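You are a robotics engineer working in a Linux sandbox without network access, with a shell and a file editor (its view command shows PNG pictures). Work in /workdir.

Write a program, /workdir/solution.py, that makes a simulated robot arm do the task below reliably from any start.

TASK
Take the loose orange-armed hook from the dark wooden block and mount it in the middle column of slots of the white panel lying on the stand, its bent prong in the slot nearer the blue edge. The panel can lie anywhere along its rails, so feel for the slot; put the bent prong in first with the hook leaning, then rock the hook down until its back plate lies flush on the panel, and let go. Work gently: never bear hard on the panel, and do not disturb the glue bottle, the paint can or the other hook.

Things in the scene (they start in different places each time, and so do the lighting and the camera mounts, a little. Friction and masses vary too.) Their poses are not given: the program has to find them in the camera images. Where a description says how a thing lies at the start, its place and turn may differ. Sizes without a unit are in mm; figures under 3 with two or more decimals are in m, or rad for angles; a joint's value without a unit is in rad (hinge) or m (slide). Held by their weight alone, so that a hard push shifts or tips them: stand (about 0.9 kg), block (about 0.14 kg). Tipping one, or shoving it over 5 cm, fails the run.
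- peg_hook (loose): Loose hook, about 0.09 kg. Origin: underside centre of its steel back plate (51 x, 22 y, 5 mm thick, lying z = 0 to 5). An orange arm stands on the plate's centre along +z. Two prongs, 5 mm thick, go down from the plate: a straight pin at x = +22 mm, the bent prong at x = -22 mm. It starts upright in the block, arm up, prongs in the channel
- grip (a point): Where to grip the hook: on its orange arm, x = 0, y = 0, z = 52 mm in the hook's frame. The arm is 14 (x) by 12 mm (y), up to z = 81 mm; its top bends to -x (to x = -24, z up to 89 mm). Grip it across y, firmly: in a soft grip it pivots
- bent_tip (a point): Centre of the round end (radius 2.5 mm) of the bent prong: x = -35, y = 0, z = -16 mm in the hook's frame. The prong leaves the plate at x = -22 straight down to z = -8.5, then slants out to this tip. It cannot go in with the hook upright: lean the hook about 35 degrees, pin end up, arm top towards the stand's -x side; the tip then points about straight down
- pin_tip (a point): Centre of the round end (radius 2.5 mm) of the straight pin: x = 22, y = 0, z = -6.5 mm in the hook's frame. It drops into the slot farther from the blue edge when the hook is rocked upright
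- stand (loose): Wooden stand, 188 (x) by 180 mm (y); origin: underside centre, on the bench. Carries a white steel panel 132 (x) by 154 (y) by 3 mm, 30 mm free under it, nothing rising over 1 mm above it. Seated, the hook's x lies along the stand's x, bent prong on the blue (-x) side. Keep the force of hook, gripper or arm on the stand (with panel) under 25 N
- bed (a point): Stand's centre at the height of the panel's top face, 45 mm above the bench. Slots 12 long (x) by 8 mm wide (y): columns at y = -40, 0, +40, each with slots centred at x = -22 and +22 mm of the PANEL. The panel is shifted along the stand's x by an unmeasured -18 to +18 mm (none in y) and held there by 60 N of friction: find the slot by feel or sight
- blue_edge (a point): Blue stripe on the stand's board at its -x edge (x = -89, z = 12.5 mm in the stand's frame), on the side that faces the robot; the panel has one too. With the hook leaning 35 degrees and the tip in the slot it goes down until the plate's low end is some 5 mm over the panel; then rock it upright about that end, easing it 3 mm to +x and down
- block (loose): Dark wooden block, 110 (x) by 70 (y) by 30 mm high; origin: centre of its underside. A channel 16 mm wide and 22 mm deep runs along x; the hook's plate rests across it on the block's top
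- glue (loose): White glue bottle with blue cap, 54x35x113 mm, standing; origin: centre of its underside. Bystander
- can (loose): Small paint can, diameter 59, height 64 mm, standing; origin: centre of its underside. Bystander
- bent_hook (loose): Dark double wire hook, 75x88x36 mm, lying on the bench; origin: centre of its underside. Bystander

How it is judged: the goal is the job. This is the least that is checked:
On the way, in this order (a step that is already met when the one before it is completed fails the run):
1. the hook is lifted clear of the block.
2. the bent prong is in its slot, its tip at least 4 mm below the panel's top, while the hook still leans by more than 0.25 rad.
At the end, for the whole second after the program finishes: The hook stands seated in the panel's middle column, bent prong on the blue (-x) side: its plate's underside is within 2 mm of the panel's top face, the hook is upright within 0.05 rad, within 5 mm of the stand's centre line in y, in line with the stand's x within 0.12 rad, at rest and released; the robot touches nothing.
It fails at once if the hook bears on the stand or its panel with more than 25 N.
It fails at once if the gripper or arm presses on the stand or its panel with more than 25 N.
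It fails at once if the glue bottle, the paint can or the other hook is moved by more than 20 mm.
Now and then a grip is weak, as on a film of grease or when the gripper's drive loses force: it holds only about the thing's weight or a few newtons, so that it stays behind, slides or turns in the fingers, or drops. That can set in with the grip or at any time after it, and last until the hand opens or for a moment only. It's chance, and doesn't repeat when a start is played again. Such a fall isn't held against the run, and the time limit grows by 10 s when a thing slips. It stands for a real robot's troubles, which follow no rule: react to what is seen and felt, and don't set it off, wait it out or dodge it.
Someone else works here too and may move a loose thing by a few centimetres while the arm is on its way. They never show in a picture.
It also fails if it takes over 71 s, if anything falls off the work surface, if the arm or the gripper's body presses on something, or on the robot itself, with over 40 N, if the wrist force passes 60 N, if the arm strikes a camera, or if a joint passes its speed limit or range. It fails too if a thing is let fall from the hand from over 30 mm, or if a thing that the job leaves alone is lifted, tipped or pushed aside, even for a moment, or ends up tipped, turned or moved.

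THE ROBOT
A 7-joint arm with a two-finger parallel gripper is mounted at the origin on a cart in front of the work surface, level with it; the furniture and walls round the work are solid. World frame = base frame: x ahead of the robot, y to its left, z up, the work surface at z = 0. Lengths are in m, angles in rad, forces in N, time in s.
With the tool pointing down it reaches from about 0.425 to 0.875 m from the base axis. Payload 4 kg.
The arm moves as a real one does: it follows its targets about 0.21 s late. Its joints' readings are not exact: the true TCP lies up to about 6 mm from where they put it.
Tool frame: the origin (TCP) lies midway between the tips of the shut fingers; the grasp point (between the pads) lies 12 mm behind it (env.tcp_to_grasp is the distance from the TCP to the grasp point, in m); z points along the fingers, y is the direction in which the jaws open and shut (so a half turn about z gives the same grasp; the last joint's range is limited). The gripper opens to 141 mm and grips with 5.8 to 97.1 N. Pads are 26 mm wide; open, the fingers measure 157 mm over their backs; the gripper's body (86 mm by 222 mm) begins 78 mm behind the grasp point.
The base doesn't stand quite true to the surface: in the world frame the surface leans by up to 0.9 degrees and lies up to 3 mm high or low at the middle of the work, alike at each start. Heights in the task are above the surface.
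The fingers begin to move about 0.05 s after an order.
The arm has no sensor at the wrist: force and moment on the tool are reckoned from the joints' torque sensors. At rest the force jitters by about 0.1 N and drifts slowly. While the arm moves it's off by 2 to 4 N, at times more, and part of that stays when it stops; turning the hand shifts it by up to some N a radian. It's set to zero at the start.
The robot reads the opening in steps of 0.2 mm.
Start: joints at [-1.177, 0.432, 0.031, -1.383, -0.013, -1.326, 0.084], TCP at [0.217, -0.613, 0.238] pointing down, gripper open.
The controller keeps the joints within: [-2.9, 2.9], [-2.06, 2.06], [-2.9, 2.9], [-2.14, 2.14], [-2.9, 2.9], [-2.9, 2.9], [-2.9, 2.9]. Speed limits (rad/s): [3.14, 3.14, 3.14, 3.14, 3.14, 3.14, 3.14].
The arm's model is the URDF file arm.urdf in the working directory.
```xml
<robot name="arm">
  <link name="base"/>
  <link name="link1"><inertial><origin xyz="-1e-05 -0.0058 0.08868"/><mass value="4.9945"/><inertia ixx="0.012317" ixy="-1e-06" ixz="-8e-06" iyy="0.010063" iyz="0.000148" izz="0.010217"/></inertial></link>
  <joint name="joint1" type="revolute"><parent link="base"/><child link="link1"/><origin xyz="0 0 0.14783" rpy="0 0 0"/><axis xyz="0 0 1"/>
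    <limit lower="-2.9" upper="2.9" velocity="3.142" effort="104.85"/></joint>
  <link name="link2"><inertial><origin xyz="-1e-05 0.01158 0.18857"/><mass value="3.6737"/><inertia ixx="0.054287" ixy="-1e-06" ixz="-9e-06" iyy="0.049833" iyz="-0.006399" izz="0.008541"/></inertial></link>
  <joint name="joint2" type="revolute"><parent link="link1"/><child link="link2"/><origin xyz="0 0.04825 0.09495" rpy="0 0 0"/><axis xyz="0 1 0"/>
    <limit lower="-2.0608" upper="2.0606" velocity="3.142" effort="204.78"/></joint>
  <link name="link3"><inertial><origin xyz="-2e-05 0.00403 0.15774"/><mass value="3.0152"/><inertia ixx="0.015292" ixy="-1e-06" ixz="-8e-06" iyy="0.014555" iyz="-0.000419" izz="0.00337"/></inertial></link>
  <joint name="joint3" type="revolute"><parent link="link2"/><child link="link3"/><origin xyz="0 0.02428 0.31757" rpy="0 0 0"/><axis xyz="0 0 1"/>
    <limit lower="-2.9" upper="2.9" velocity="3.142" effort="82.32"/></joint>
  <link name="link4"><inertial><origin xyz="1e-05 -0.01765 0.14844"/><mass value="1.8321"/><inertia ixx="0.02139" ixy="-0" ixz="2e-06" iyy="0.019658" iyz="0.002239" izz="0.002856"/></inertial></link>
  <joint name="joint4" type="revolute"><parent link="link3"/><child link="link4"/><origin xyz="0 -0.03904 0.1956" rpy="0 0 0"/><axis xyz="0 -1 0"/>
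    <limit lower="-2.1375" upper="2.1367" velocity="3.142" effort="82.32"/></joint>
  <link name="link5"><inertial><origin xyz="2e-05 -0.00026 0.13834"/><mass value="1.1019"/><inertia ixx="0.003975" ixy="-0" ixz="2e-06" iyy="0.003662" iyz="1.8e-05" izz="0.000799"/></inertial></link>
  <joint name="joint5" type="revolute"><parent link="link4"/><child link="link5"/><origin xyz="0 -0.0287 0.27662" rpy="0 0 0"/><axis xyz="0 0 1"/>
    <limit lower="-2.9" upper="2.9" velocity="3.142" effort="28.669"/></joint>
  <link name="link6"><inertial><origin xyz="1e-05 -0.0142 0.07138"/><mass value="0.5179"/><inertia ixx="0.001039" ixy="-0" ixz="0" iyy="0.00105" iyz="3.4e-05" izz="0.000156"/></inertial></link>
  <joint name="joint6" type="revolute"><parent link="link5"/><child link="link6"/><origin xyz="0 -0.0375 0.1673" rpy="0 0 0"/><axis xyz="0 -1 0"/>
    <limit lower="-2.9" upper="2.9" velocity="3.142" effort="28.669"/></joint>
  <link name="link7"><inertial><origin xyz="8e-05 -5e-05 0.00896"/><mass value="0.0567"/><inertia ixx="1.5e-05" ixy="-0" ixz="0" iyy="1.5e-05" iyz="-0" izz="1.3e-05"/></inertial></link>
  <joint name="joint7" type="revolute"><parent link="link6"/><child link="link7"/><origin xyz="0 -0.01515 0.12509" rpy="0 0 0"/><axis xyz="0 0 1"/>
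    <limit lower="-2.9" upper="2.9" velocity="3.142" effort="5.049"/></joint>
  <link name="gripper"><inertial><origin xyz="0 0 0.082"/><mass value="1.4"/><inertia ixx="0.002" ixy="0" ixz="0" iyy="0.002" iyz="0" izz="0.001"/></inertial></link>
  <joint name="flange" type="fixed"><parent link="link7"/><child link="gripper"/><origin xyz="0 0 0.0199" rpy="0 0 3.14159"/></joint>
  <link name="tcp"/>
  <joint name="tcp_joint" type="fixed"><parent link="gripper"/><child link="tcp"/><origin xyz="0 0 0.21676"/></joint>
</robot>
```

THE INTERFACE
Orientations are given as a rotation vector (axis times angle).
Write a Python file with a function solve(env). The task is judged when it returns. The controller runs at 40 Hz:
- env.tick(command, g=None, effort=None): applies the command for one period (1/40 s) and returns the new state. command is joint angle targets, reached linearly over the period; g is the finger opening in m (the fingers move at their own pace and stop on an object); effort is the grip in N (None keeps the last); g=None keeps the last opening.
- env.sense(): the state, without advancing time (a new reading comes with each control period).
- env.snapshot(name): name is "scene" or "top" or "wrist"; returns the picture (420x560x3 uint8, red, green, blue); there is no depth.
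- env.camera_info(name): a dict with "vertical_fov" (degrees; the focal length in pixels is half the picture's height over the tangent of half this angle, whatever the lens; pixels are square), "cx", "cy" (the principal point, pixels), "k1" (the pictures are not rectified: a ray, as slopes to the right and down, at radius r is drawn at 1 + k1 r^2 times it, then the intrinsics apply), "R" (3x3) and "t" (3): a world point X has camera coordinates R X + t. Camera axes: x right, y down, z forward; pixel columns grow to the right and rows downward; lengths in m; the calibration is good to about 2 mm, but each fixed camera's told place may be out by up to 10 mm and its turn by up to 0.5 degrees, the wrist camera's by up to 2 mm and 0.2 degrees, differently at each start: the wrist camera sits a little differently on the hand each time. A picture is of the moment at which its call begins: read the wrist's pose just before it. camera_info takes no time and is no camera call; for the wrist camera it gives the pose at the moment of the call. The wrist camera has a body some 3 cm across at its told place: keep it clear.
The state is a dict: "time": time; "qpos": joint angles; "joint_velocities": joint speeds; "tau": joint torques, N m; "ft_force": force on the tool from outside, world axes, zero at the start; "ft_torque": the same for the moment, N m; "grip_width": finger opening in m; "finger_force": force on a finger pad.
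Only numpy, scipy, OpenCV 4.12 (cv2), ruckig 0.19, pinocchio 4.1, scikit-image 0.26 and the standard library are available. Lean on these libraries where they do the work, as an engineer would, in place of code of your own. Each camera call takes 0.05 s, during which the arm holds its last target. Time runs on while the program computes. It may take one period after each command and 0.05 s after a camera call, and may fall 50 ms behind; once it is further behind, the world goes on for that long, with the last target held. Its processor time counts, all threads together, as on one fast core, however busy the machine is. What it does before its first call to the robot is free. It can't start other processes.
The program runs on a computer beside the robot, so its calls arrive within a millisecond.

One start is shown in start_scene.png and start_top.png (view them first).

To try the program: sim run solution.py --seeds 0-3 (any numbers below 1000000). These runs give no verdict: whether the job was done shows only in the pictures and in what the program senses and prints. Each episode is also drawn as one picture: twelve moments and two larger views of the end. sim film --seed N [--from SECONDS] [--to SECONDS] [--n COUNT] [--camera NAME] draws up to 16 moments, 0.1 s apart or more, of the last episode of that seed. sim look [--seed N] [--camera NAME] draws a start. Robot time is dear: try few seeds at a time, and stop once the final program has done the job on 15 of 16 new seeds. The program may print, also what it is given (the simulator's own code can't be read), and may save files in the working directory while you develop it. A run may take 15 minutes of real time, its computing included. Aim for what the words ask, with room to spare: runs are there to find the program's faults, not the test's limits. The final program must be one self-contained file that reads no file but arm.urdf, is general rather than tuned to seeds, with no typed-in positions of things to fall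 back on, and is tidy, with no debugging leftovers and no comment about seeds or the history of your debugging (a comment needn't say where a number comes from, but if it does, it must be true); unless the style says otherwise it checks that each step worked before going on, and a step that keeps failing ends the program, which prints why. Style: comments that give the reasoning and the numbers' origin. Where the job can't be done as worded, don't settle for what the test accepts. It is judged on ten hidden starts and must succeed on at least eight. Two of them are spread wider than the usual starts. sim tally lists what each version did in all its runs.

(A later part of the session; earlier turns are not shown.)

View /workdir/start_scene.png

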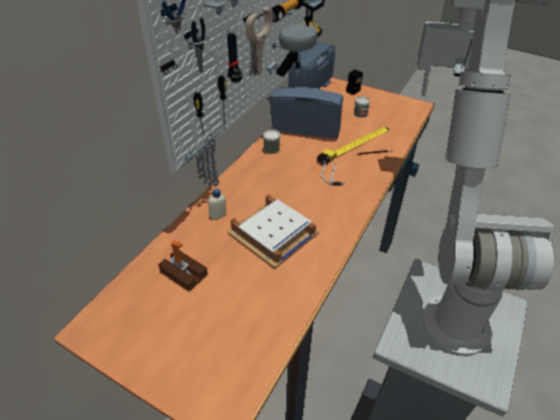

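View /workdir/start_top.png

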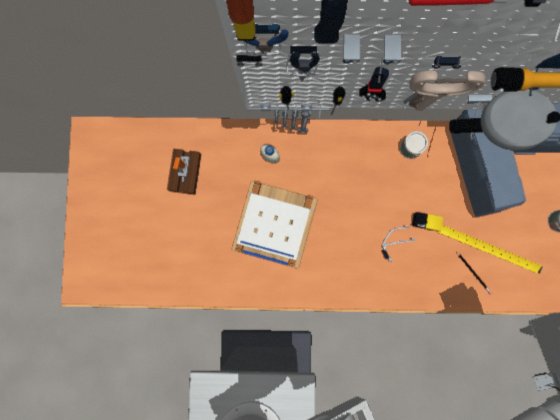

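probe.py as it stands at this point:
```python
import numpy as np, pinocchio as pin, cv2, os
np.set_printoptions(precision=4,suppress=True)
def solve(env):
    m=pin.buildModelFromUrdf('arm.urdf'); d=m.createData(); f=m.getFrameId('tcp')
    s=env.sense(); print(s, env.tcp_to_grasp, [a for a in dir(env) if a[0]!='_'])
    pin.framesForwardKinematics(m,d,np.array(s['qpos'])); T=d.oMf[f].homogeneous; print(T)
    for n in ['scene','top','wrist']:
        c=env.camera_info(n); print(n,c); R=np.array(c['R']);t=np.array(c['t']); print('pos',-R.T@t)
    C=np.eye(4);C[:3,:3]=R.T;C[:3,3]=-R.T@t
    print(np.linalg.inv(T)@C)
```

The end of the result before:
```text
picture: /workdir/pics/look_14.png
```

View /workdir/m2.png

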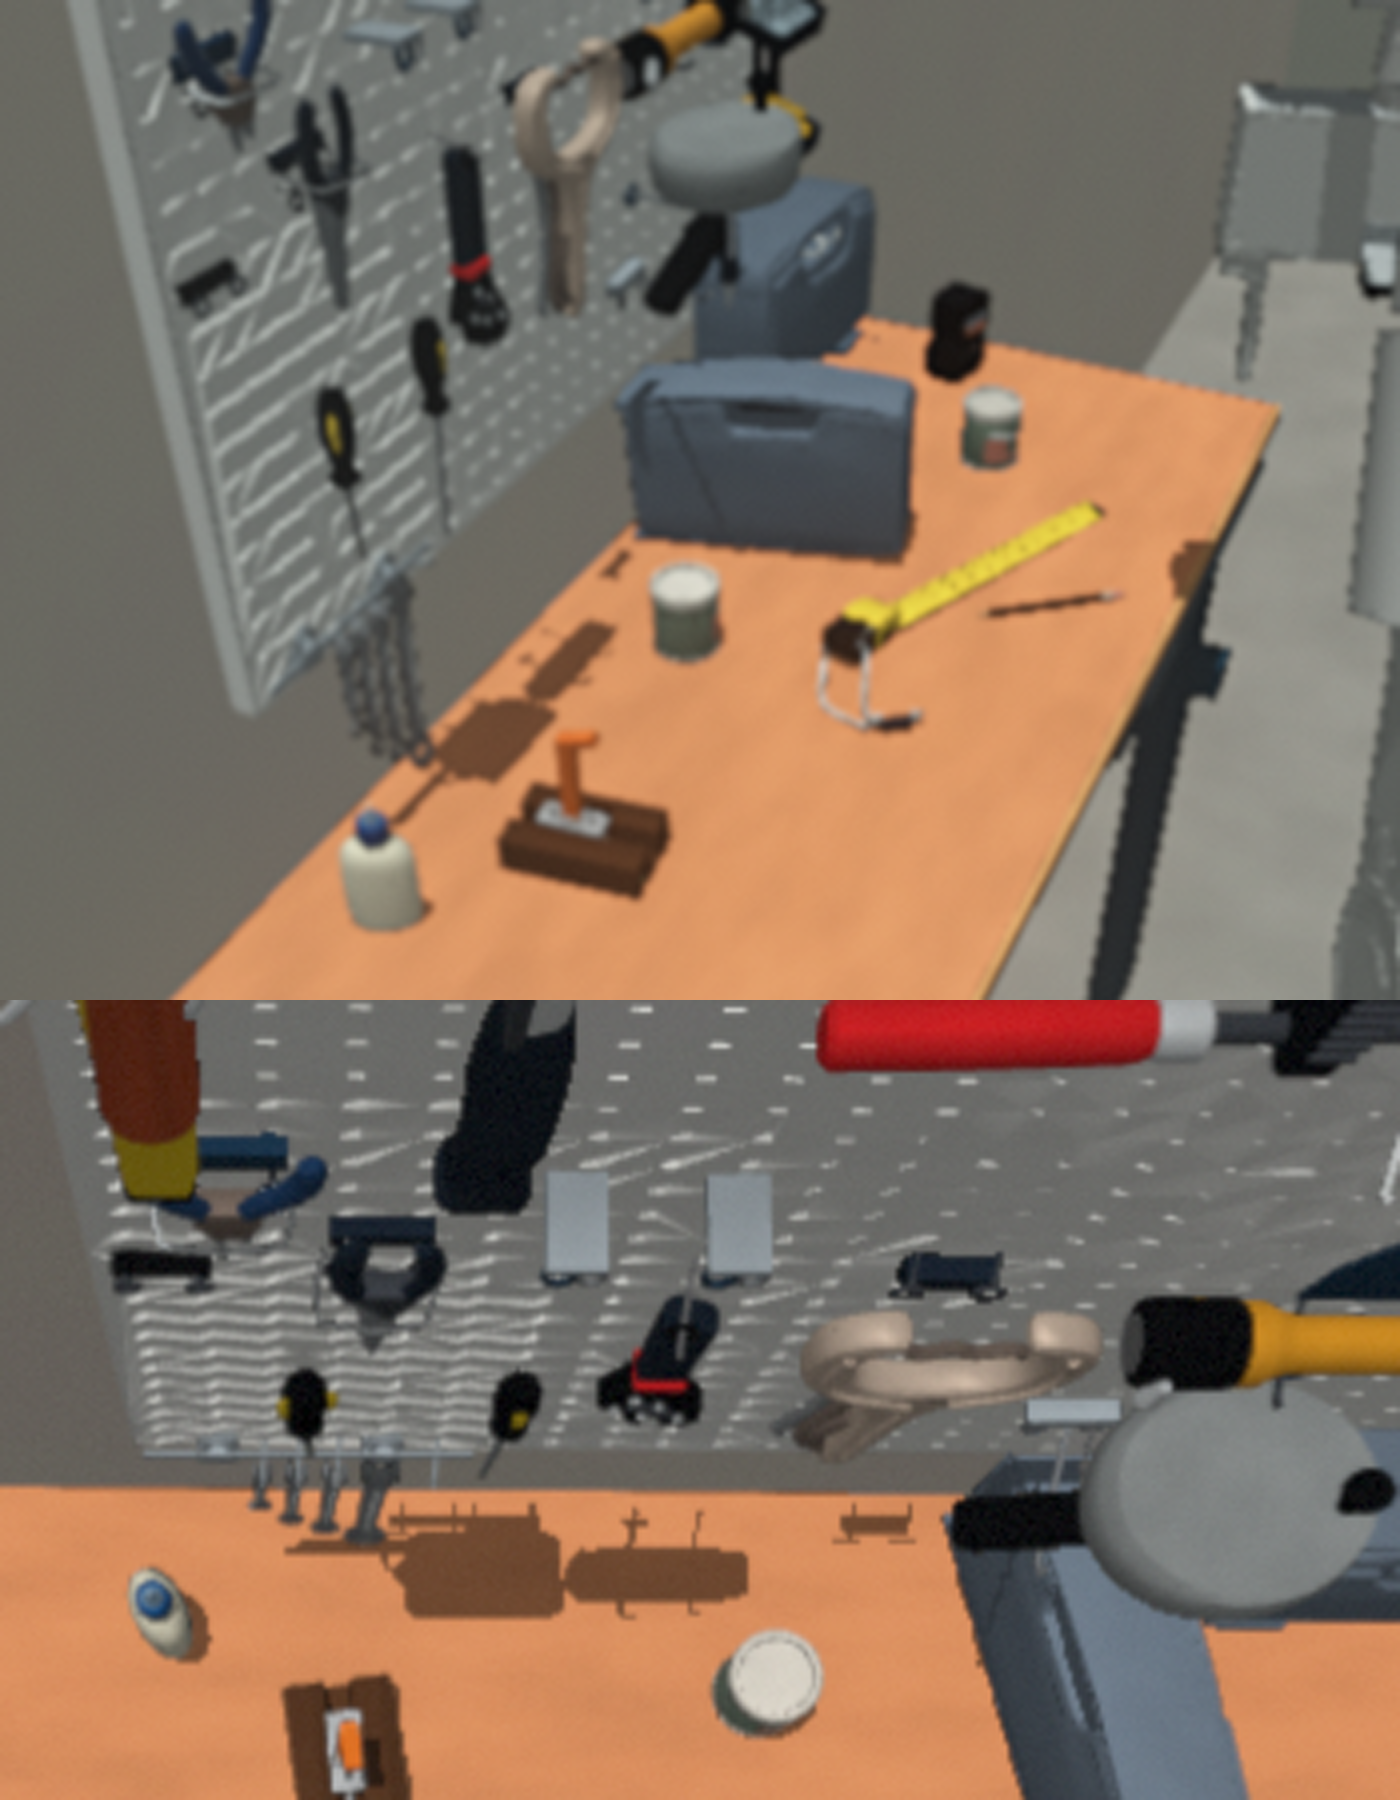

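```bash
cd /workdir; cat > dev/tri.py <<'E'
import numpy as np
np.set_printoptions(precision=3,suppress=True)
S=dict(f=51.1808,cx=274.78,cy=205.8,k=-0.09517,R=np.array([[-0.8956,-0.4446,-0.0133],[-0.29,0.6064,-0.7404],[0.3372,-0.6593,-0.672]]),t=np.array([0.4138,0.2638,1.0196]))
T=dict(f=42.9596,cx=281.66,cy=219.16,k=-0.00765,R=np.array([[-0.0002,-1.,0.0055],[-0.9967,-0.0003,-0.0817],[0.0817,-0.0055,-0.9966]]),t=np.array([-0.0711,0.5547,1.3474]))
def ray(c,u,v):
    f=210/np.tan(np.radians(c['f'])/2);d=np.array([u-c['cx'],v-c['cy']])/f;p=d.copy()
    for _ in range(9):p=d/(1+c['k']*p@p)
    r=c['R'].T@[*p,1];return -c['R'].T@c['t'],r/np.linalg.norm(r)
for n,a,b in [('board corner',(250,710),(142,1450)),('wrench end',(422,755),(365,1535)),('screwdr',(335,400),(303,1385)),('screwdr2',(428,330),(518,1390)),('cutter head',(480,320),(655,1405)),('cutter top',(460,150),(690,1305)),('wood',(595,50),(1060,1325)),('wood l',(540,80),(870,1325)),('lamp',(725,140),(1235,1490)),('lamp h',(660,305),(960,1525)),('plier',(338,95),(432,1255)),('shelf',(400,40),(577,1265)),('glue',(372,825),(153,1598)),('can',(685,580),(775,1675)),('hook',(578,740),(350,1745)),('case',(905,385),(1085,1900)),('torch',(640,60),(1180,1345))]:
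    rs=[ray(S,100+a[0]/4,a[1]/4),ray(T,210+b[0]/4,(b[1]-1000)/4)]
    A=sum(np.eye(3)-np.outer(r,r) for o,r in rs);B=sum((np.eye(3)-np.outer(r,r))@o for o,r in rs);X=np.linalg.solve(A,B)
    print(n,X,np.linalg.norm(np.cross(X-rs[0][0],rs[0][1])).round(4))
for u,v in [(68,121),(62,310),(400,123),(297,191),(156,215)]:
    o,r=ray(T,u,v);print(o-r*o[2]/r[2])
E
python3 dev/tri.py
```

```text
board corner [0.793 0.013 0.16 ] 0.0024
wrench end [ 0.771 -0.126  0.023] 0.0076
screwdr [ 0.764 -0.082  0.352] 0.0093
screwdr2 [ 0.763 -0.188  0.352] 0.0085
cutter head [ 0.766 -0.26   0.326] 0.0058
cutter top [ 0.77  -0.255  0.451] 0.0096
wood [ 0.754 -0.415  0.47 ] 0.0093
wood l [ 0.751 -0.329  0.477] 0.0106
lamp [ 0.709 -0.536  0.369] 0.0081
lamp h [ 0.716 -0.432  0.271] 0.0079
plier [ 0.765 -0.132  0.529] 0.0073
shelf [ 0.756 -0.189  0.545] 0.0061
glue [0.716 0.008 0.082] 0.0079
can [ 0.673 -0.383  0.054] 0.0078
hook [ 0.621 -0.113  0.101] 0.0083
case [ 0.528 -0.515  0.204] 0.0014
torch [ 0.754 -0.48   0.443] 0.0099
[0.817 0.495 0.   ]
[0.322 0.494 0.   ]
[ 0.813 -0.385  0.   ]
[ 0.631 -0.111  0.   ]
[0.567 0.257 0.   ]
```

```bash
cd /workdir; cat > dev/reach.py <<'E'
import numpy as np, pinocchio as pin
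from scipy.spatial.transform import Rotation as Ro
np.set_printoptions(precision=2,suppress=True,linewidth=200)
m=pin.buildModelFromUrdf('arm.urdf'); d=m.createData(); f=m.getFrameId('tcp')
def ik(T,q,q3):
    q=q.copy();q[2]=q3;idx=[0,1,3,4,5,6]
    for i in range(100):
        pin.framesForwardKinematics(m,d,q);M=d.oMf[f]
        e=np.r_[T[:3,3]-M.translation,pin.log3(T[:3,:3]@M.rotation.T)]
        if np.linalg.norm(e)<1e-6:return q
        J=pin.computeFrameJacobian(m,d,q,f,pin.LOCAL_WORLD_ALIGNED)[:,idx]
        dq=np.linalg.solve(J.T@J+1e-5*np.eye(6),J.T@e);q[idx]+=dq*min(1,.3/abs(dq).max())
    return q*np.nan
def pose(p,yaw,tilt):
    T=np.eye(4);T[:3,:3]=Ro.from_euler('ZYX',[yaw,tilt,np.pi]).as_matrix();T[:3,3]=p+T[:3,2]*.012;return T
for x,y,yaw in [(.54,0,0),(.54,0,.35),(.54,0,-.35),(.55,-.2,-.3),(.6,0,0),(.66,0,0),(.66,-.2,.3),(.66,-.2,-.3),(.56,.25,.3)]:
  print(x,y,yaw)
  for q3 in [0,-.4,-.8,-1.2,-1.5,.5]:
    q=np.array([0,.4,0,-1.5,0,-1.3,0.]);best=None
    for t in range(0,60):
        p=np.array([x-.04*np.cos(yaw),y-.04*np.sin(yaw),.111])
        q=ik(pose(p,yaw,-np.radians(t)),q,q3)
        if not abs(q[3])<2.10:break
        best=t,q
    print('   ',q3,best)
E
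python3 dev/reach.py
```

```text
0.54 0 0
    0 (10, array([ 0.11,  0.2 ,  0.  , -2.09, -0.03, -0.68,  0.13]))
    -0.4 (15, array([ 0.47,  0.24, -0.4 , -2.09,  0.13, -0.57, -0.  ]))
    -0.8 (21, array([ 0.82,  0.34, -0.8 , -2.1 ,  0.47, -0.47, -0.29]))
    -1.2 (26, array([ 1.03,  0.59, -1.2 , -2.09,  1.13, -0.59, -0.88]))
    -1.5 (12, array([ 2.23, -0.68, -1.5 , -2.1 , -0.94, -1.12,  1.13]))
    0.5 (4, array([-0.33,  0.2 ,  0.5 , -2.09, -0.14, -0.82,  0.25]))
0.54 0 0.35
    0 (13, array([ 0.02,  0.19,  0.  , -2.09,  0.12, -0.65, -0.42]))
    -0.4 (20, array([ 0.33,  0.23, -0.4 , -2.1 ,  0.43, -0.55, -0.73]))
    -0.8 (26, array([ 0.61,  0.34, -0.8 , -2.09,  0.9 , -0.57, -1.18]))
    -1.2 (30, array([ 0.78,  0.6 , -1.2 , -2.09,  1.38, -0.84, -1.6 ]))
    -1.5 (31, array([ 0.78,  0.98, -1.5 , -2.1 ,  1.64, -1.28, -1.73]))
    0.5 (6, array([-0.39,  0.18,  0.5 , -2.1 , -0.09, -0.78, -0.19]))
0.54 0 -0.35
    0 (10, array([ 0.18,  0.21,  0.  , -2.09, -0.14, -0.7 ,  0.63]))
    -0.4 (15, array([ 0.57,  0.26, -0.4 , -2.09, -0.06, -0.59,  0.6 ]))
    -0.8 (20, array([ 0.94,  0.38, -0.8 , -2.09,  0.18, -0.48,  0.42]))
    -1.2 (28, array([ 1.22,  0.67, -1.2 , -2.1 ,  0.88, -0.45, -0.16]))
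    -1.5 (30, array([ 1.22,  1.03, -1.5 , -2.09,  1.41, -0.8 , -0.59]))
    0.5 (5, array([-0.28,  0.19,  0.5 , -2.1 , -0.19, -0.81,  0.69]))
0.55 -0.2 -0.3
    0 (17, array([-0.26,  0.22,  0.  , -2.09, -0.03, -0.54,  0.06]))
    -0.4 (23, array([ 0.1 ,  0.27, -0.4 , -2.1 ,  0.23, -0.4 , -0.16]))
    -0.8 (30, array([ 0.4 ,  0.38, -0.8 , -2.09,  0.87, -0.35, -0.75]))
    -1.2 (34, array([ 0.58,  0.65, -1.2 , -2.09,  1.49, -0.61, -1.28]))
    -1.5 (34, array([ 0.6 ,  1.03, -1.5 , -2.09,  1.72, -1.05, -1.35]))
    0.5 (11, array([-0.69,  0.21,  0.5 , -2.09, -0.19, -0.68,  0.23]))
0.6 0 0
    0 (19, array([ 0.11,  0.23,  0.  , -2.09, -0.07, -0.49,  0.17]))
    -0.4 (25, array([ 0.46,  0.28, -0.4 , -2.1 ,  0.19, -0.35, -0.06]))
    -0.8 (33, array([ 0.76,  0.4 , -0.8 , -2.1 ,  0.97, -0.29, -0.79]))
    -1.2 (36, array([ 0.95,  0.68, -1.2 , -2.09,  1.57, -0.58, -1.28]))
    -1.5 (20, array([ 2.25, -0.78, -1.5 , -2.09, -1.18, -1.12,  1.24]))
    0.5 (13, array([-0.33,  0.22,  0.5 , -2.09, -0.23, -0.64,  0.32]))
0.66 0 0
    0 (27, array([ 0.1 ,  0.28,  0.  , -2.09, -0.16, -0.31,  0.24]))
    -0.4 (41, array([ 0.35,  0.34, -0.4 , -2.09,  1.45, -0.12, -1.39]))
    -0.8 (44, array([ 0.62,  0.48, -0.8 , -2.09,  1.91, -0.34, -1.77]))
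    -1.2 (46, array([ 0.86,  0.8 , -1.2 , -2.1 ,  2.02, -0.69, -1.65]))
    -1.5 (46, array([ 0.91,  1.18, -1.5 , -2.09,  2.09, -1.08, -1.45]))
    0.5 (21, array([-0.33,  0.26,  0.5 , -2.09, -0.38, -0.48,  0.44]))
0.66 -0.2 0.3
    0 (59, array([-0.75,  0.51,  0.  , -2.05,  1.67, -0.85, -2.45]))
    -0.4 (59, array([-0.44,  0.6 , -0.4 , -2.  ,  1.75, -1.04, -2.42]))
    -0.8 (59, array([-0.16,  0.78, -0.8 , -1.96,  1.88, -1.3 , -2.35]))
    -1.2 (59, array([ 0.04,  1.09, -1.2 , -1.94,  2.1 , -1.66, -2.22]))
    -1.5 (59, array([ 0.08,  1.42, -1.5 , -1.95,  2.36, -1.99, -2.01]))
    0.5 (55, array([-1.11,  0.45,  0.5 , -2.1 ,  1.49, -0.57, -2.32]))
0.66 -0.2 -0.3
    0 (31, array([-0.19,  0.32,  0.  , -2.09, -0.27, -0.2 ,  0.36]))
    -0.4 (45, array([-0.02,  0.38, -0.4 , -2.1 ,  2.11, -0.2 , -2.08]))
    -0.8 (48, array([ 0.29,  0.54, -0.8 , -2.09,  2.17, -0.42, -2.  ]))
    -1.2 (50, array([ 0.54,  0.86, -1.2 , -2.09,  2.17, -0.75, -1.74]))
    -1.5 (51, array([ 0.6 ,  1.25, -1.5 , -2.1 ,  2.24, -1.12, -1.48]))
    0.5 (25, array([-0.62,  0.29,  0.5 , -2.1 , -0.51, -0.4 ,  0.57]))
0.56 0.25 0.3
    0 (20, array([ 0.56,  0.25,  0.  , -2.09, -0.2 , -0.47,  0.43]))
    -0.4 (25, array([ 0.93,  0.31, -0.4 , -2.09,  0.02, -0.35,  0.26]))
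    -0.8 (35, array([ 1.26,  0.44, -0.8 , -2.1 ,  0.84, -0.18, -0.48]))
    -1.2 (39, array([ 1.43,  0.71, -1.2 , -2.09,  1.65, -0.47, -1.18]))
    -1.5 (22, array([ 2.72, -0.81, -1.5 , -2.09, -1.26, -1.19,  1.42]))
    0.5 (14, array([ 0.12,  0.23,  0.5 , -2.08, -0.31, -0.64,  0.53]))
```

```bash
cd /workdir; cat > dev/base.py <<'E'
import cv2, numpy as np, pinocchio as pin, pickle
from scipy.spatial.transform import Rotation as Ro
DT=1/40
m=pin.buildModelFromUrdf('arm.urdf'); d=m.createData(); f=m.getFrameId('tcp')
def fk(q):
    pin.framesForwardKinematics(m,d,q);return d.oMf[f].homogeneous.copy()
def ik(T,q,q3):
    q=q.copy();q[2]=q3;idx=[0,1,3,4,5,6]
    for i in range(100):
        pin.framesForwardKinematics(m,d,q);M=d.oMf[f]
        e=np.r_[T[:3,3]-M.translation,pin.log3(T[:3,:3]@M.rotation.T)]
        if np.linalg.norm(e)<1e-6:return q
        J=pin.computeFrameJacobian(m,d,q,f,pin.LOCAL_WORLD_ALIGNED)[:,idx]
        dq=np.linalg.solve(J.T@J+1e-5*np.eye(6),J.T@e);q[idx]+=dq*min(1,.3/abs(dq).max())
    raise RuntimeError('ik')
def pose(p,yaw,tilt=0):
    T=np.eye(4);T[:3,:3]=Ro.from_euler('ZYX',[yaw,tilt,np.pi]).as_matrix();T[:3,3]=p+T[:3,2]*.0115;return T
def back(c,uv,z):
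    F=210/np.tan(np.radians(c['vertical_fov'])/2);dd=(np.atleast_2d(uv)-[c['cx'],c['cy']])/F;p=dd.copy()
    for _ in range(6):p=dd/(1+c['k1']*(p*p).sum(1,keepdims=True))
    r=np.c_[p,np.ones(len(p))]@c['R'];o=-c['R'].T@c['t'];return o+r*((z-o[2])/r[:,2:])
class A:
    def __init__(s,env):
        s.env=env;s.s=env.sense();s.q=s.s['qpos'].copy();s.log=[];s.pics=[]
    def tick(s,q,**k):
        s.q=q;s.s=s.env.tick(q,**k);s.log.append((q,s.s))
    def wait(s,t,**k):
        for _ in range(int(t/DT)):s.tick(s.q,**k)
    def move(s,T,t,q3=None,lin=False):
        T0=fk(s.q);a=s.q[2];q3=a if q3 is None else q3;w=pin.log3(T[:3,:3]@T0[:3,:3].T);n=int(t/DT)
        for i in range(1,n+1):
            u=i/n
            if not lin:u=u**3*(10-15*u+6*u*u)
            M=np.eye(4);M[:3,:3]=pin.exp3(w*u)@T0[:3,:3];M[:3,3]=T0[:3,3]*(1-u)+u*T[:3,3]
            s.tick(ik(M,s.q,a+(q3-a)*u))
    def snap(s,n,tag):
        c=s.env.camera_info(n);st=s.env.sense();im=s.env.snapshot(n);s.pics.append((tag,n,c,st,im));return c,im
E
cat dev/base.py > probe.py; cat >> probe.py <<'E'
def solve(env):
    a=A(env);c,im=a.snap('top','start');a.snap('scene','start')
    hsv=cv2.cvtColor(im,cv2.COLOR_RGB2HSV)
    n,l,st,ce=cv2.connectedComponentsWithStats(((hsv[...,1]>190)&(hsv[...,0]<20)&(hsv[...,2]>150)).astype(np.uint8))
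    k=max([i for i in range(1,n) if 140<ce[i,1]<300 and ce[i,0]<400],key=lambda i:st[i,4])
    P=back(c,np.argwhere(l==k)[:,::-1],.115);h=P.mean(0);v=np.linalg.svd(P[:,:2]-h[:2])[2][0];v*=np.sign(v[0]);hy=np.arctan2(v[1],v[0]);h[:2]+=v*.009
    n,l,st,ce=cv2.connectedComponentsWithStats(((hsv[...,1]<40)&(hsv[...,2]>150)).astype(np.uint8))
    k=max([i for i in range(1,n) if 140<ce[i,1]<300 and ce[i,0]<400],key=lambda i:st[i,4])
    P=back(c,np.argwhere(l==k)[:,::-1],.045);r=cv2.minAreaRect(P[:,:2].astype(np.float32));p=np.array(r[0]);py=np.radians((r[2]+45)%90-45)
    print(h,hy,p,py)
    a.move(pose([.5,-.1,.27],0),2.5,-1.0)
    a.move(pose([p[0]-.03,p[1],.2],py),1.5);a.wait(.6,g=.05);a.snap('wrist','panel')
    a.move(pose([h[0]-.02,h[1],.2],hy),1.5);a.wait(.6);a.snap('wrist','h1');a.snap('scene','h1')
    a.move(pose([h[0],h[1],.145],hy),1.);a.wait(.6);a.snap('wrist','h2')
    a.move(pose([h[0],h[1],.082],hy),1.);a.wait(.6);a.snap('wrist','h3')
    a.wait(1.2,g=0,effort=60);a.snap('wrist','h4');print(a.s)
    a.move(pose([h[0],h[1],.11],hy),1.);a.wait(.6);a.snap('wrist','h5')
    a.move(pose([h[0],h[1],.2],hy),1.)
    a.move(pose([p[0]-.03,p[1],.2],py),1.5);a.wait(.6);a.snap('wrist','p1')
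    e=np.array([np.cos(py),np.sin(py)])
    a.move(pose([*(p-.032*e),.14],py,-.5),1.5);a.wait(.6);a.snap('wrist','p2');a.snap('scene','p2');a.snap('top','p2')
    a.move(pose([*(p-.01*e),.14],py,-.5),1.);a.wait(.6)
    T=fk(a.q);F=[]
    for i in range(400):
        T[2,3]-=.004*DT;a.tick(ik(T,a.q,a.q[2]));F.append(a.s['ft_force'][2])
        if i>40 and F[-1]-np.median(F[20:i-10])>4:break
    a.wait(.5);a.snap('wrist','touch');print(i,a.s)
    a.move(pose([*(p-.01*e),.14],py,-.5),1.);a.wait(.6)
    pickle.dump((a.log,a.pics),open(f'dev/d_{int(p[0]*1000)}.pkl','wb'))
E
sim run probe.py --seeds 0; sim run probe.py --seeds 4; ls dev
```

```text
seed 0: ran (27.12 s)
  peaks (forces smoothed over 0.04 s; joint_speed as a share of its limit): {'wrist_N': 6.28, 'joint_speed': 0.48}
  printed:
    [ 0.63583672 -0.10659462  0.115     ] 0.14289728616247643 [0.57071781 0.25305402] -0.3020986077303375
    {'time': 11.325, 'qpos': array([ 0.42118112,  0.95949183, -0.99974894, -1.40531909,  0.82324192,
           -1.22169994, -0.80424203]), 'joint_velocities': array([-0.00016487, -0.00076009, -0.00015437, -0.00205903, -0.00042616,
           -0.00380343, -0.00245938]), 'tau': array([  5.69296588, -32.87249819,  -8.84272302,  12.48820555,
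             2.67497959,   0.58404903,   0.2524083 ]), 'ft_force': array([-9.37635804, -5.3791102 , -0.86056927]), 'ft_torque': array([-0.93135808,  1.56494654,  0.42481226]), 'finger_force': 59.87267922253977, 'grip_width': 0.011592}
    150 {'time': 24.2, 'qpos': array([ 1.41665586,  0.76127212, -1.00133374, -1.80870443,  0.39809128,
           -0.57071919,  0.66678149]), 'joint_velocities': array([-0.00351294,  0.0022944 ,  0.00061659, -0.00092093, -0.0016257 ,
            0.00292838,  0.01784021]), 'tau': array([ -2.54079906, -22.61930384, -14.50502799,  10.01363888,
            -0.5920524 ,   3.50597819,   0.14560439]), 'ft_force': array([-5.45016096, -1.61709211,  1.10024898]), 'ft_torque': array([-0.21353536,  1.29537806, -0.04859927]), 'finger_force': 59.87539966357872, 'grip_width': 0.011592}
seed 0 drawn, picture: /workdir/pics/film_3_0.png
1 run
seed 4: ran (28.45 s)
  peaks (forces smoothed over 0.04 s; joint_speed as a share of its limit): {'wrist_N': 5.65, 'joint_speed': 0.48}
  printed:
    [0.51803646 0.27582763 0.115     ] 0.18356671899962598 [ 0.58708686 -0.0585159 ] 0.07715197651667728
    {'time': 11.325, 'qpos': array([ 1.14502394,  0.87706696, -0.99976073, -1.56427824,  0.78939012,
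           -1.1461998 , -0.21878797]), 'joint_velocities': array([ 0.00076983,  0.00168786, -0.00506542, -0.0027776 , -0.00136256,
            0.00377229,  0.00140604]), 'tau': array([  3.47563261, -27.42801665, -14.02259485,   5.01140801,
             0.05813494,  -1.14251606,   0.16835373]), 'ft_force': array([ 5.84185538, -0.72131785, -0.4531022 ]), 'ft_torque': array([-0.13323809, -0.87978656,  0.27774083]), 'finger_force': 59.64293721440299, 'grip_width': 0.011592}
    203 {'time': 25.525, 'qpos': array([ 0.66013686,  0.56280554, -1.00102767, -1.94769745,  1.14009821,
           -0.6315956 , -1.10180544]), 'joint_velocities': array([-1.30427513e-03,  9.58969304e-06,  3.49914912e-03, -2.51669959e-03,
            2.62279442e-03, -1.84170073e-03, -1.63810083e-02]), 'tau': array([ -1.71124042, -14.75819116,  -8.91635939,   4.10272922,
             0.15257332,  -0.98148189,   0.02458317]), 'ft_force': array([ 3.52136039, -0.72279203,  6.6080773 ]), 'ft_torque': array([-0.16280122, -0.55304532,  0.06113986]), 'finger_force': 59.641732062264055, 'grip_width': 0.011592}
seed 4 drawn, picture: /workdir/pics/film_4_4.png
1 run
base.py
d_570.pkl
d_587.pkl
reach.py
tri.py
```

```bash
cd /workdir; cat > dev/v.py <<'E'
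import pickle,cv2,numpy as np,sys
log,pics=pickle.load(open(sys.argv[1],'rb'))
ims=[]
for tag,n,c,st,im in pics[2:]:
    im=im[...,::-1].copy();cv2.putText(im,tag+n,(5,410),0,.7,(0,255,0),1);ims.append(im)
while len(ims)%3:ims.append(ims[0]*0)
cv2.imwrite(sys.argv[2],np.vstack([np.hstack(ims[i:i+3]) for i in range(0,len(ims),3)]))
E
python3 dev/v.py dev/d_570.pkl m.png; python3 dev/v.py dev/d_587.pkl m2.png
```

View /workdir/m.png

View /workdir/m2.png

View /workdir/pics/film_3_0.png

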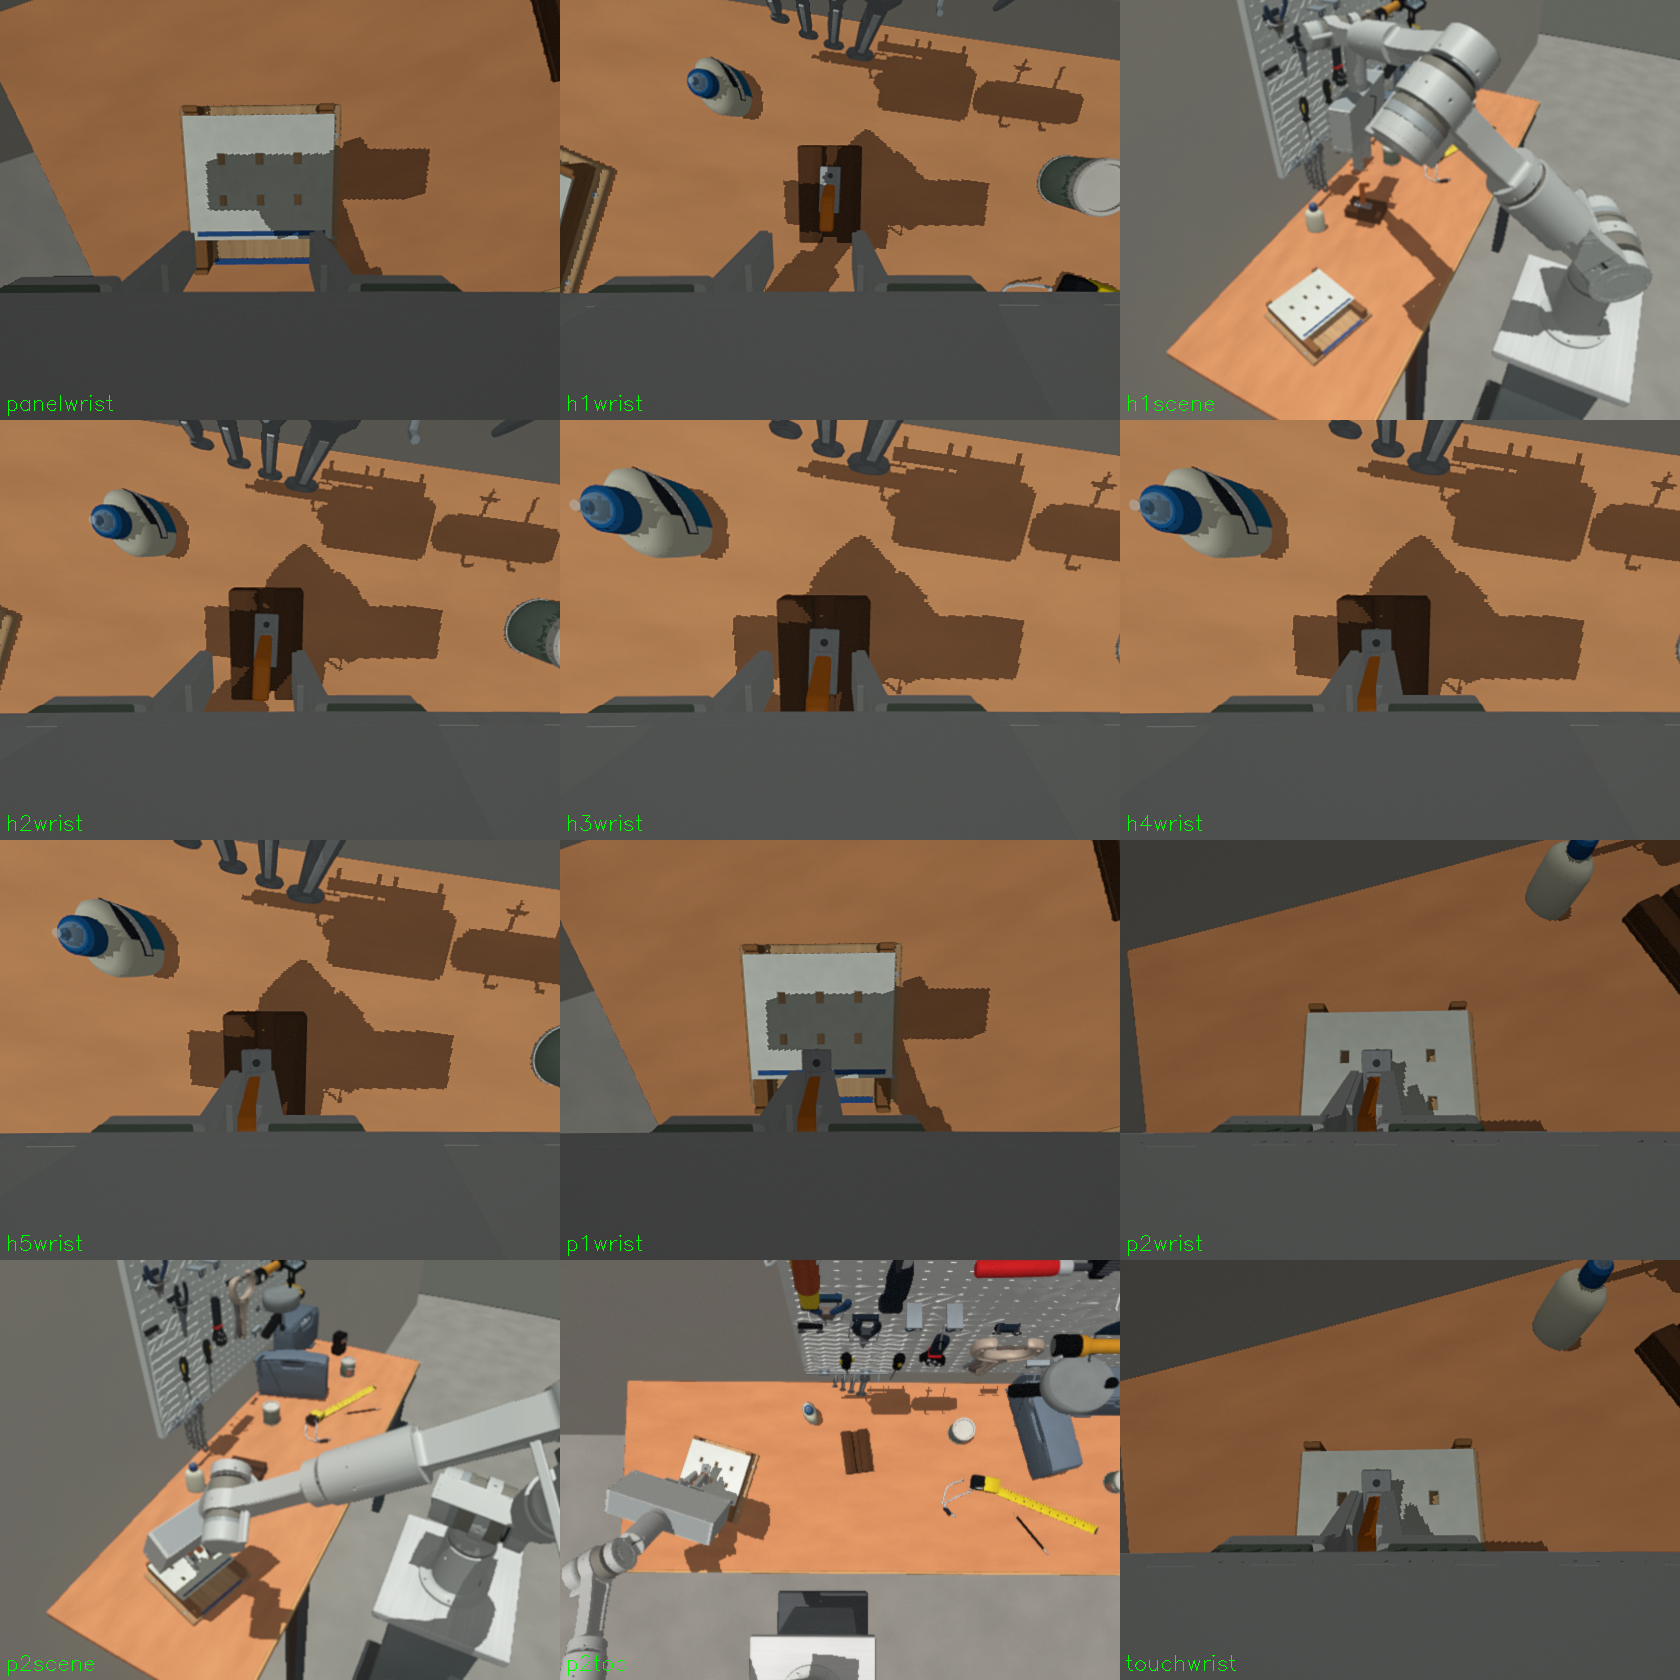

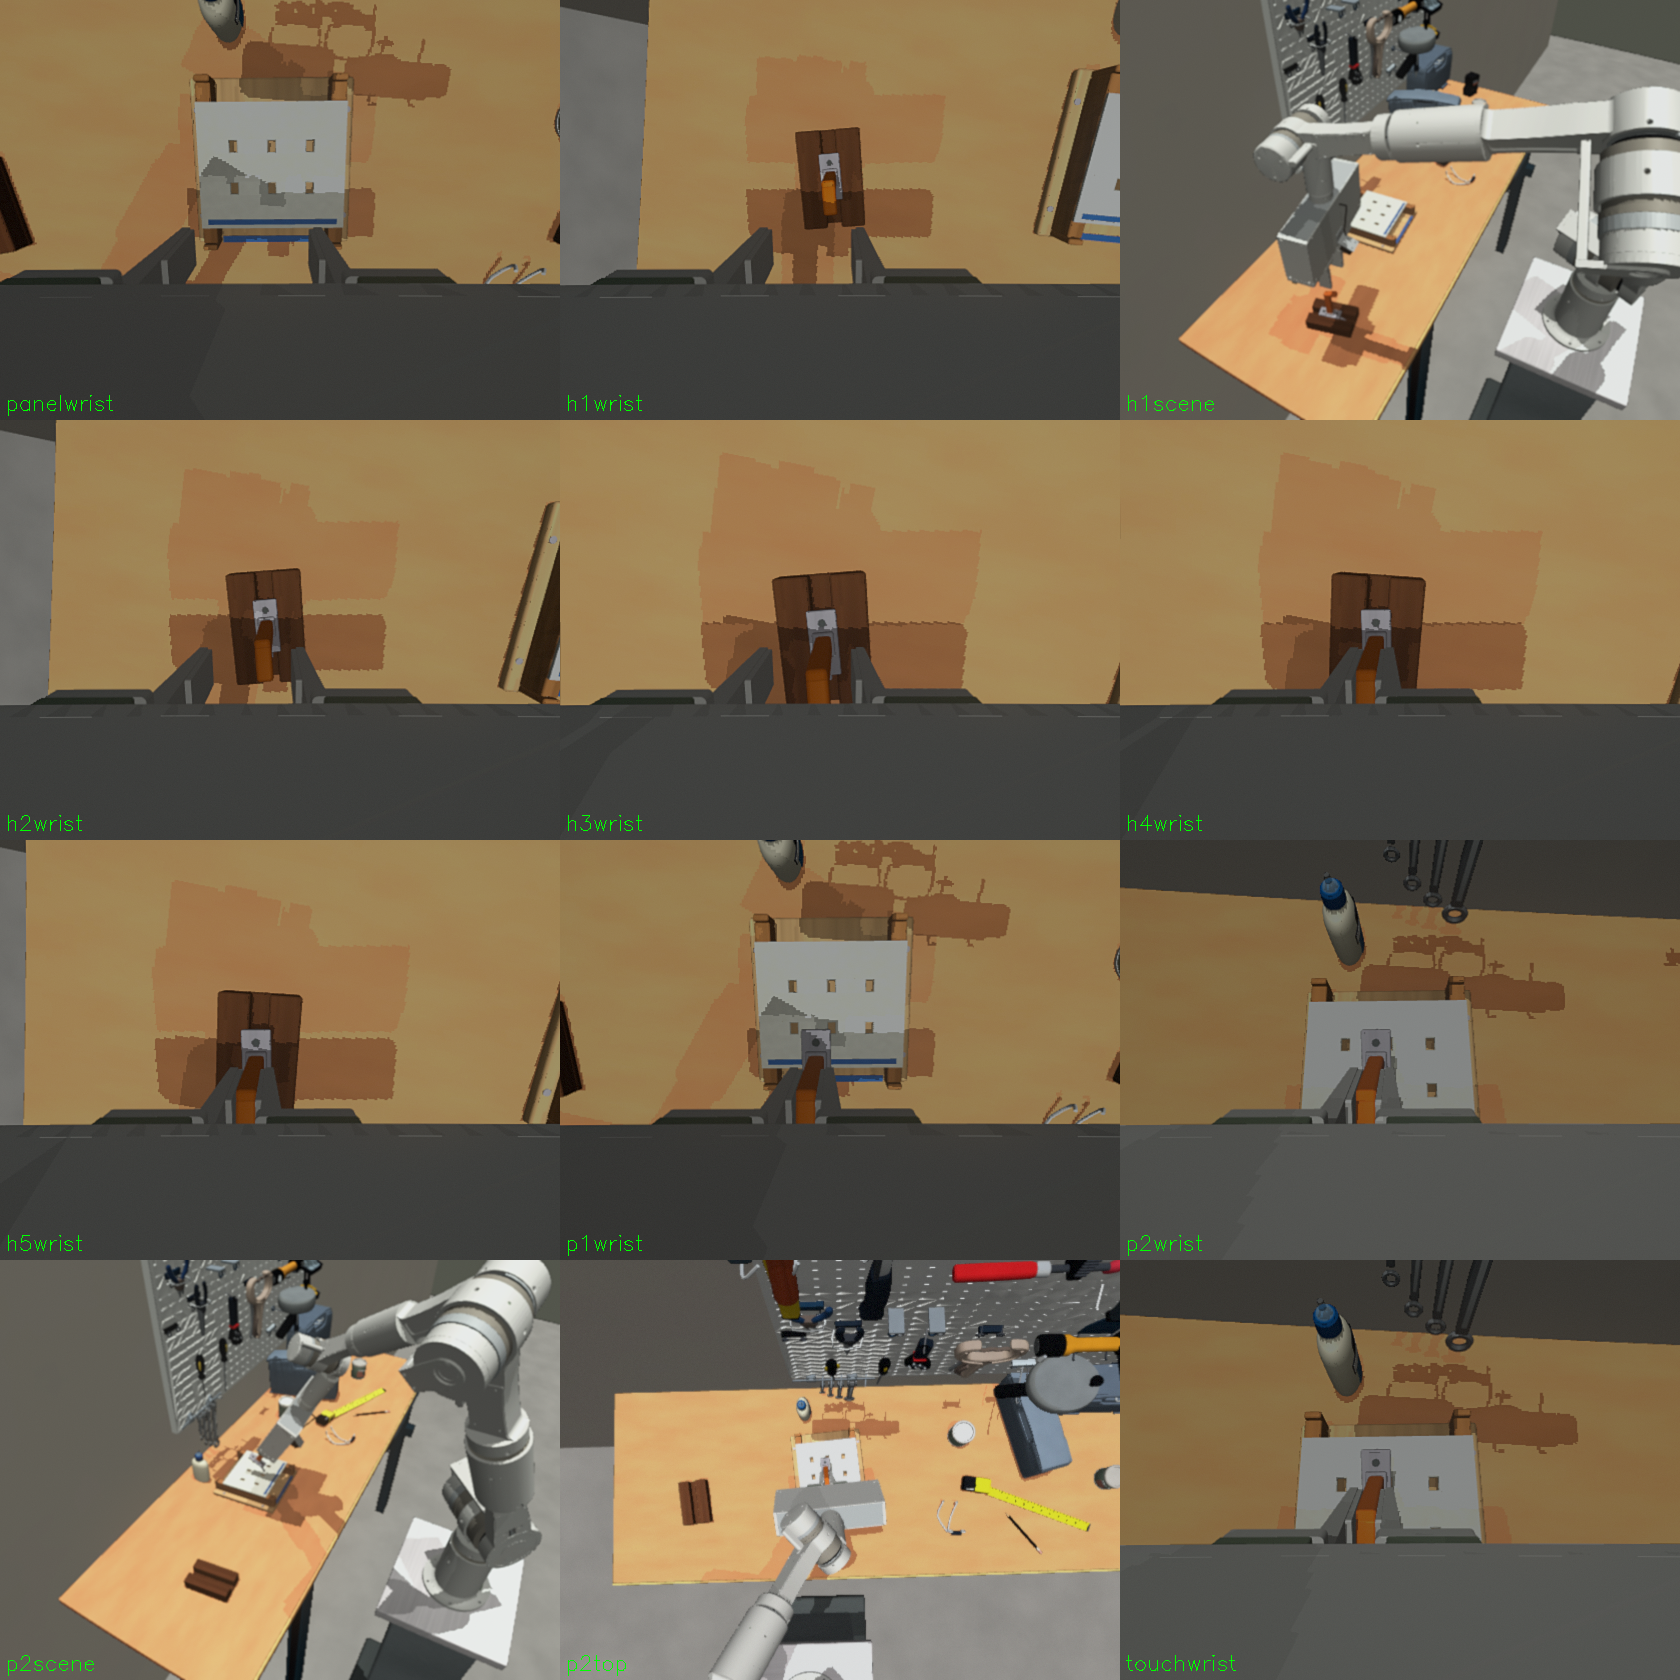

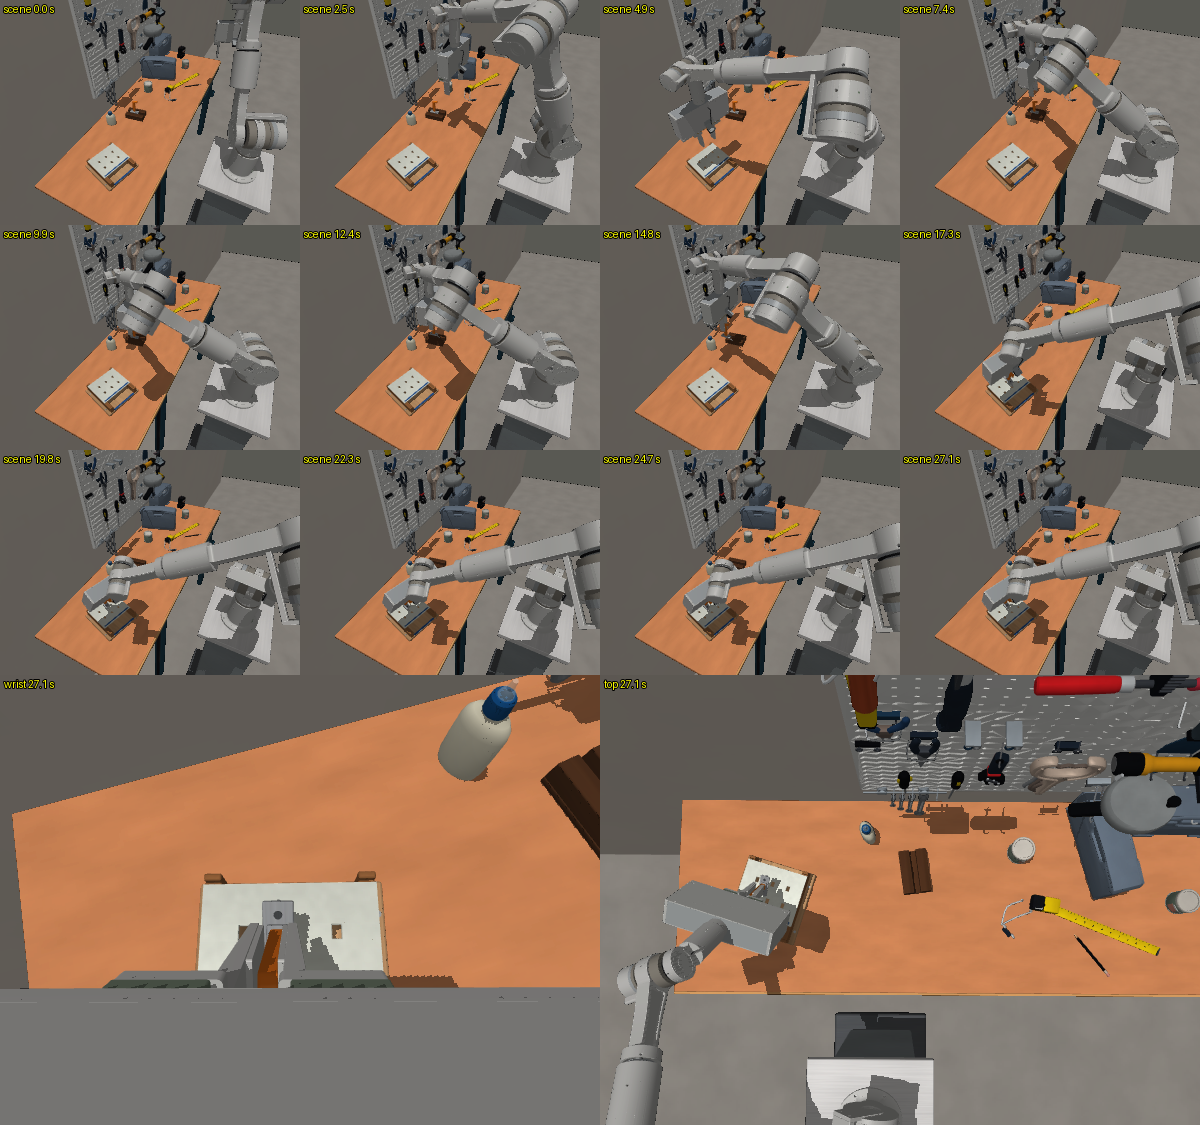

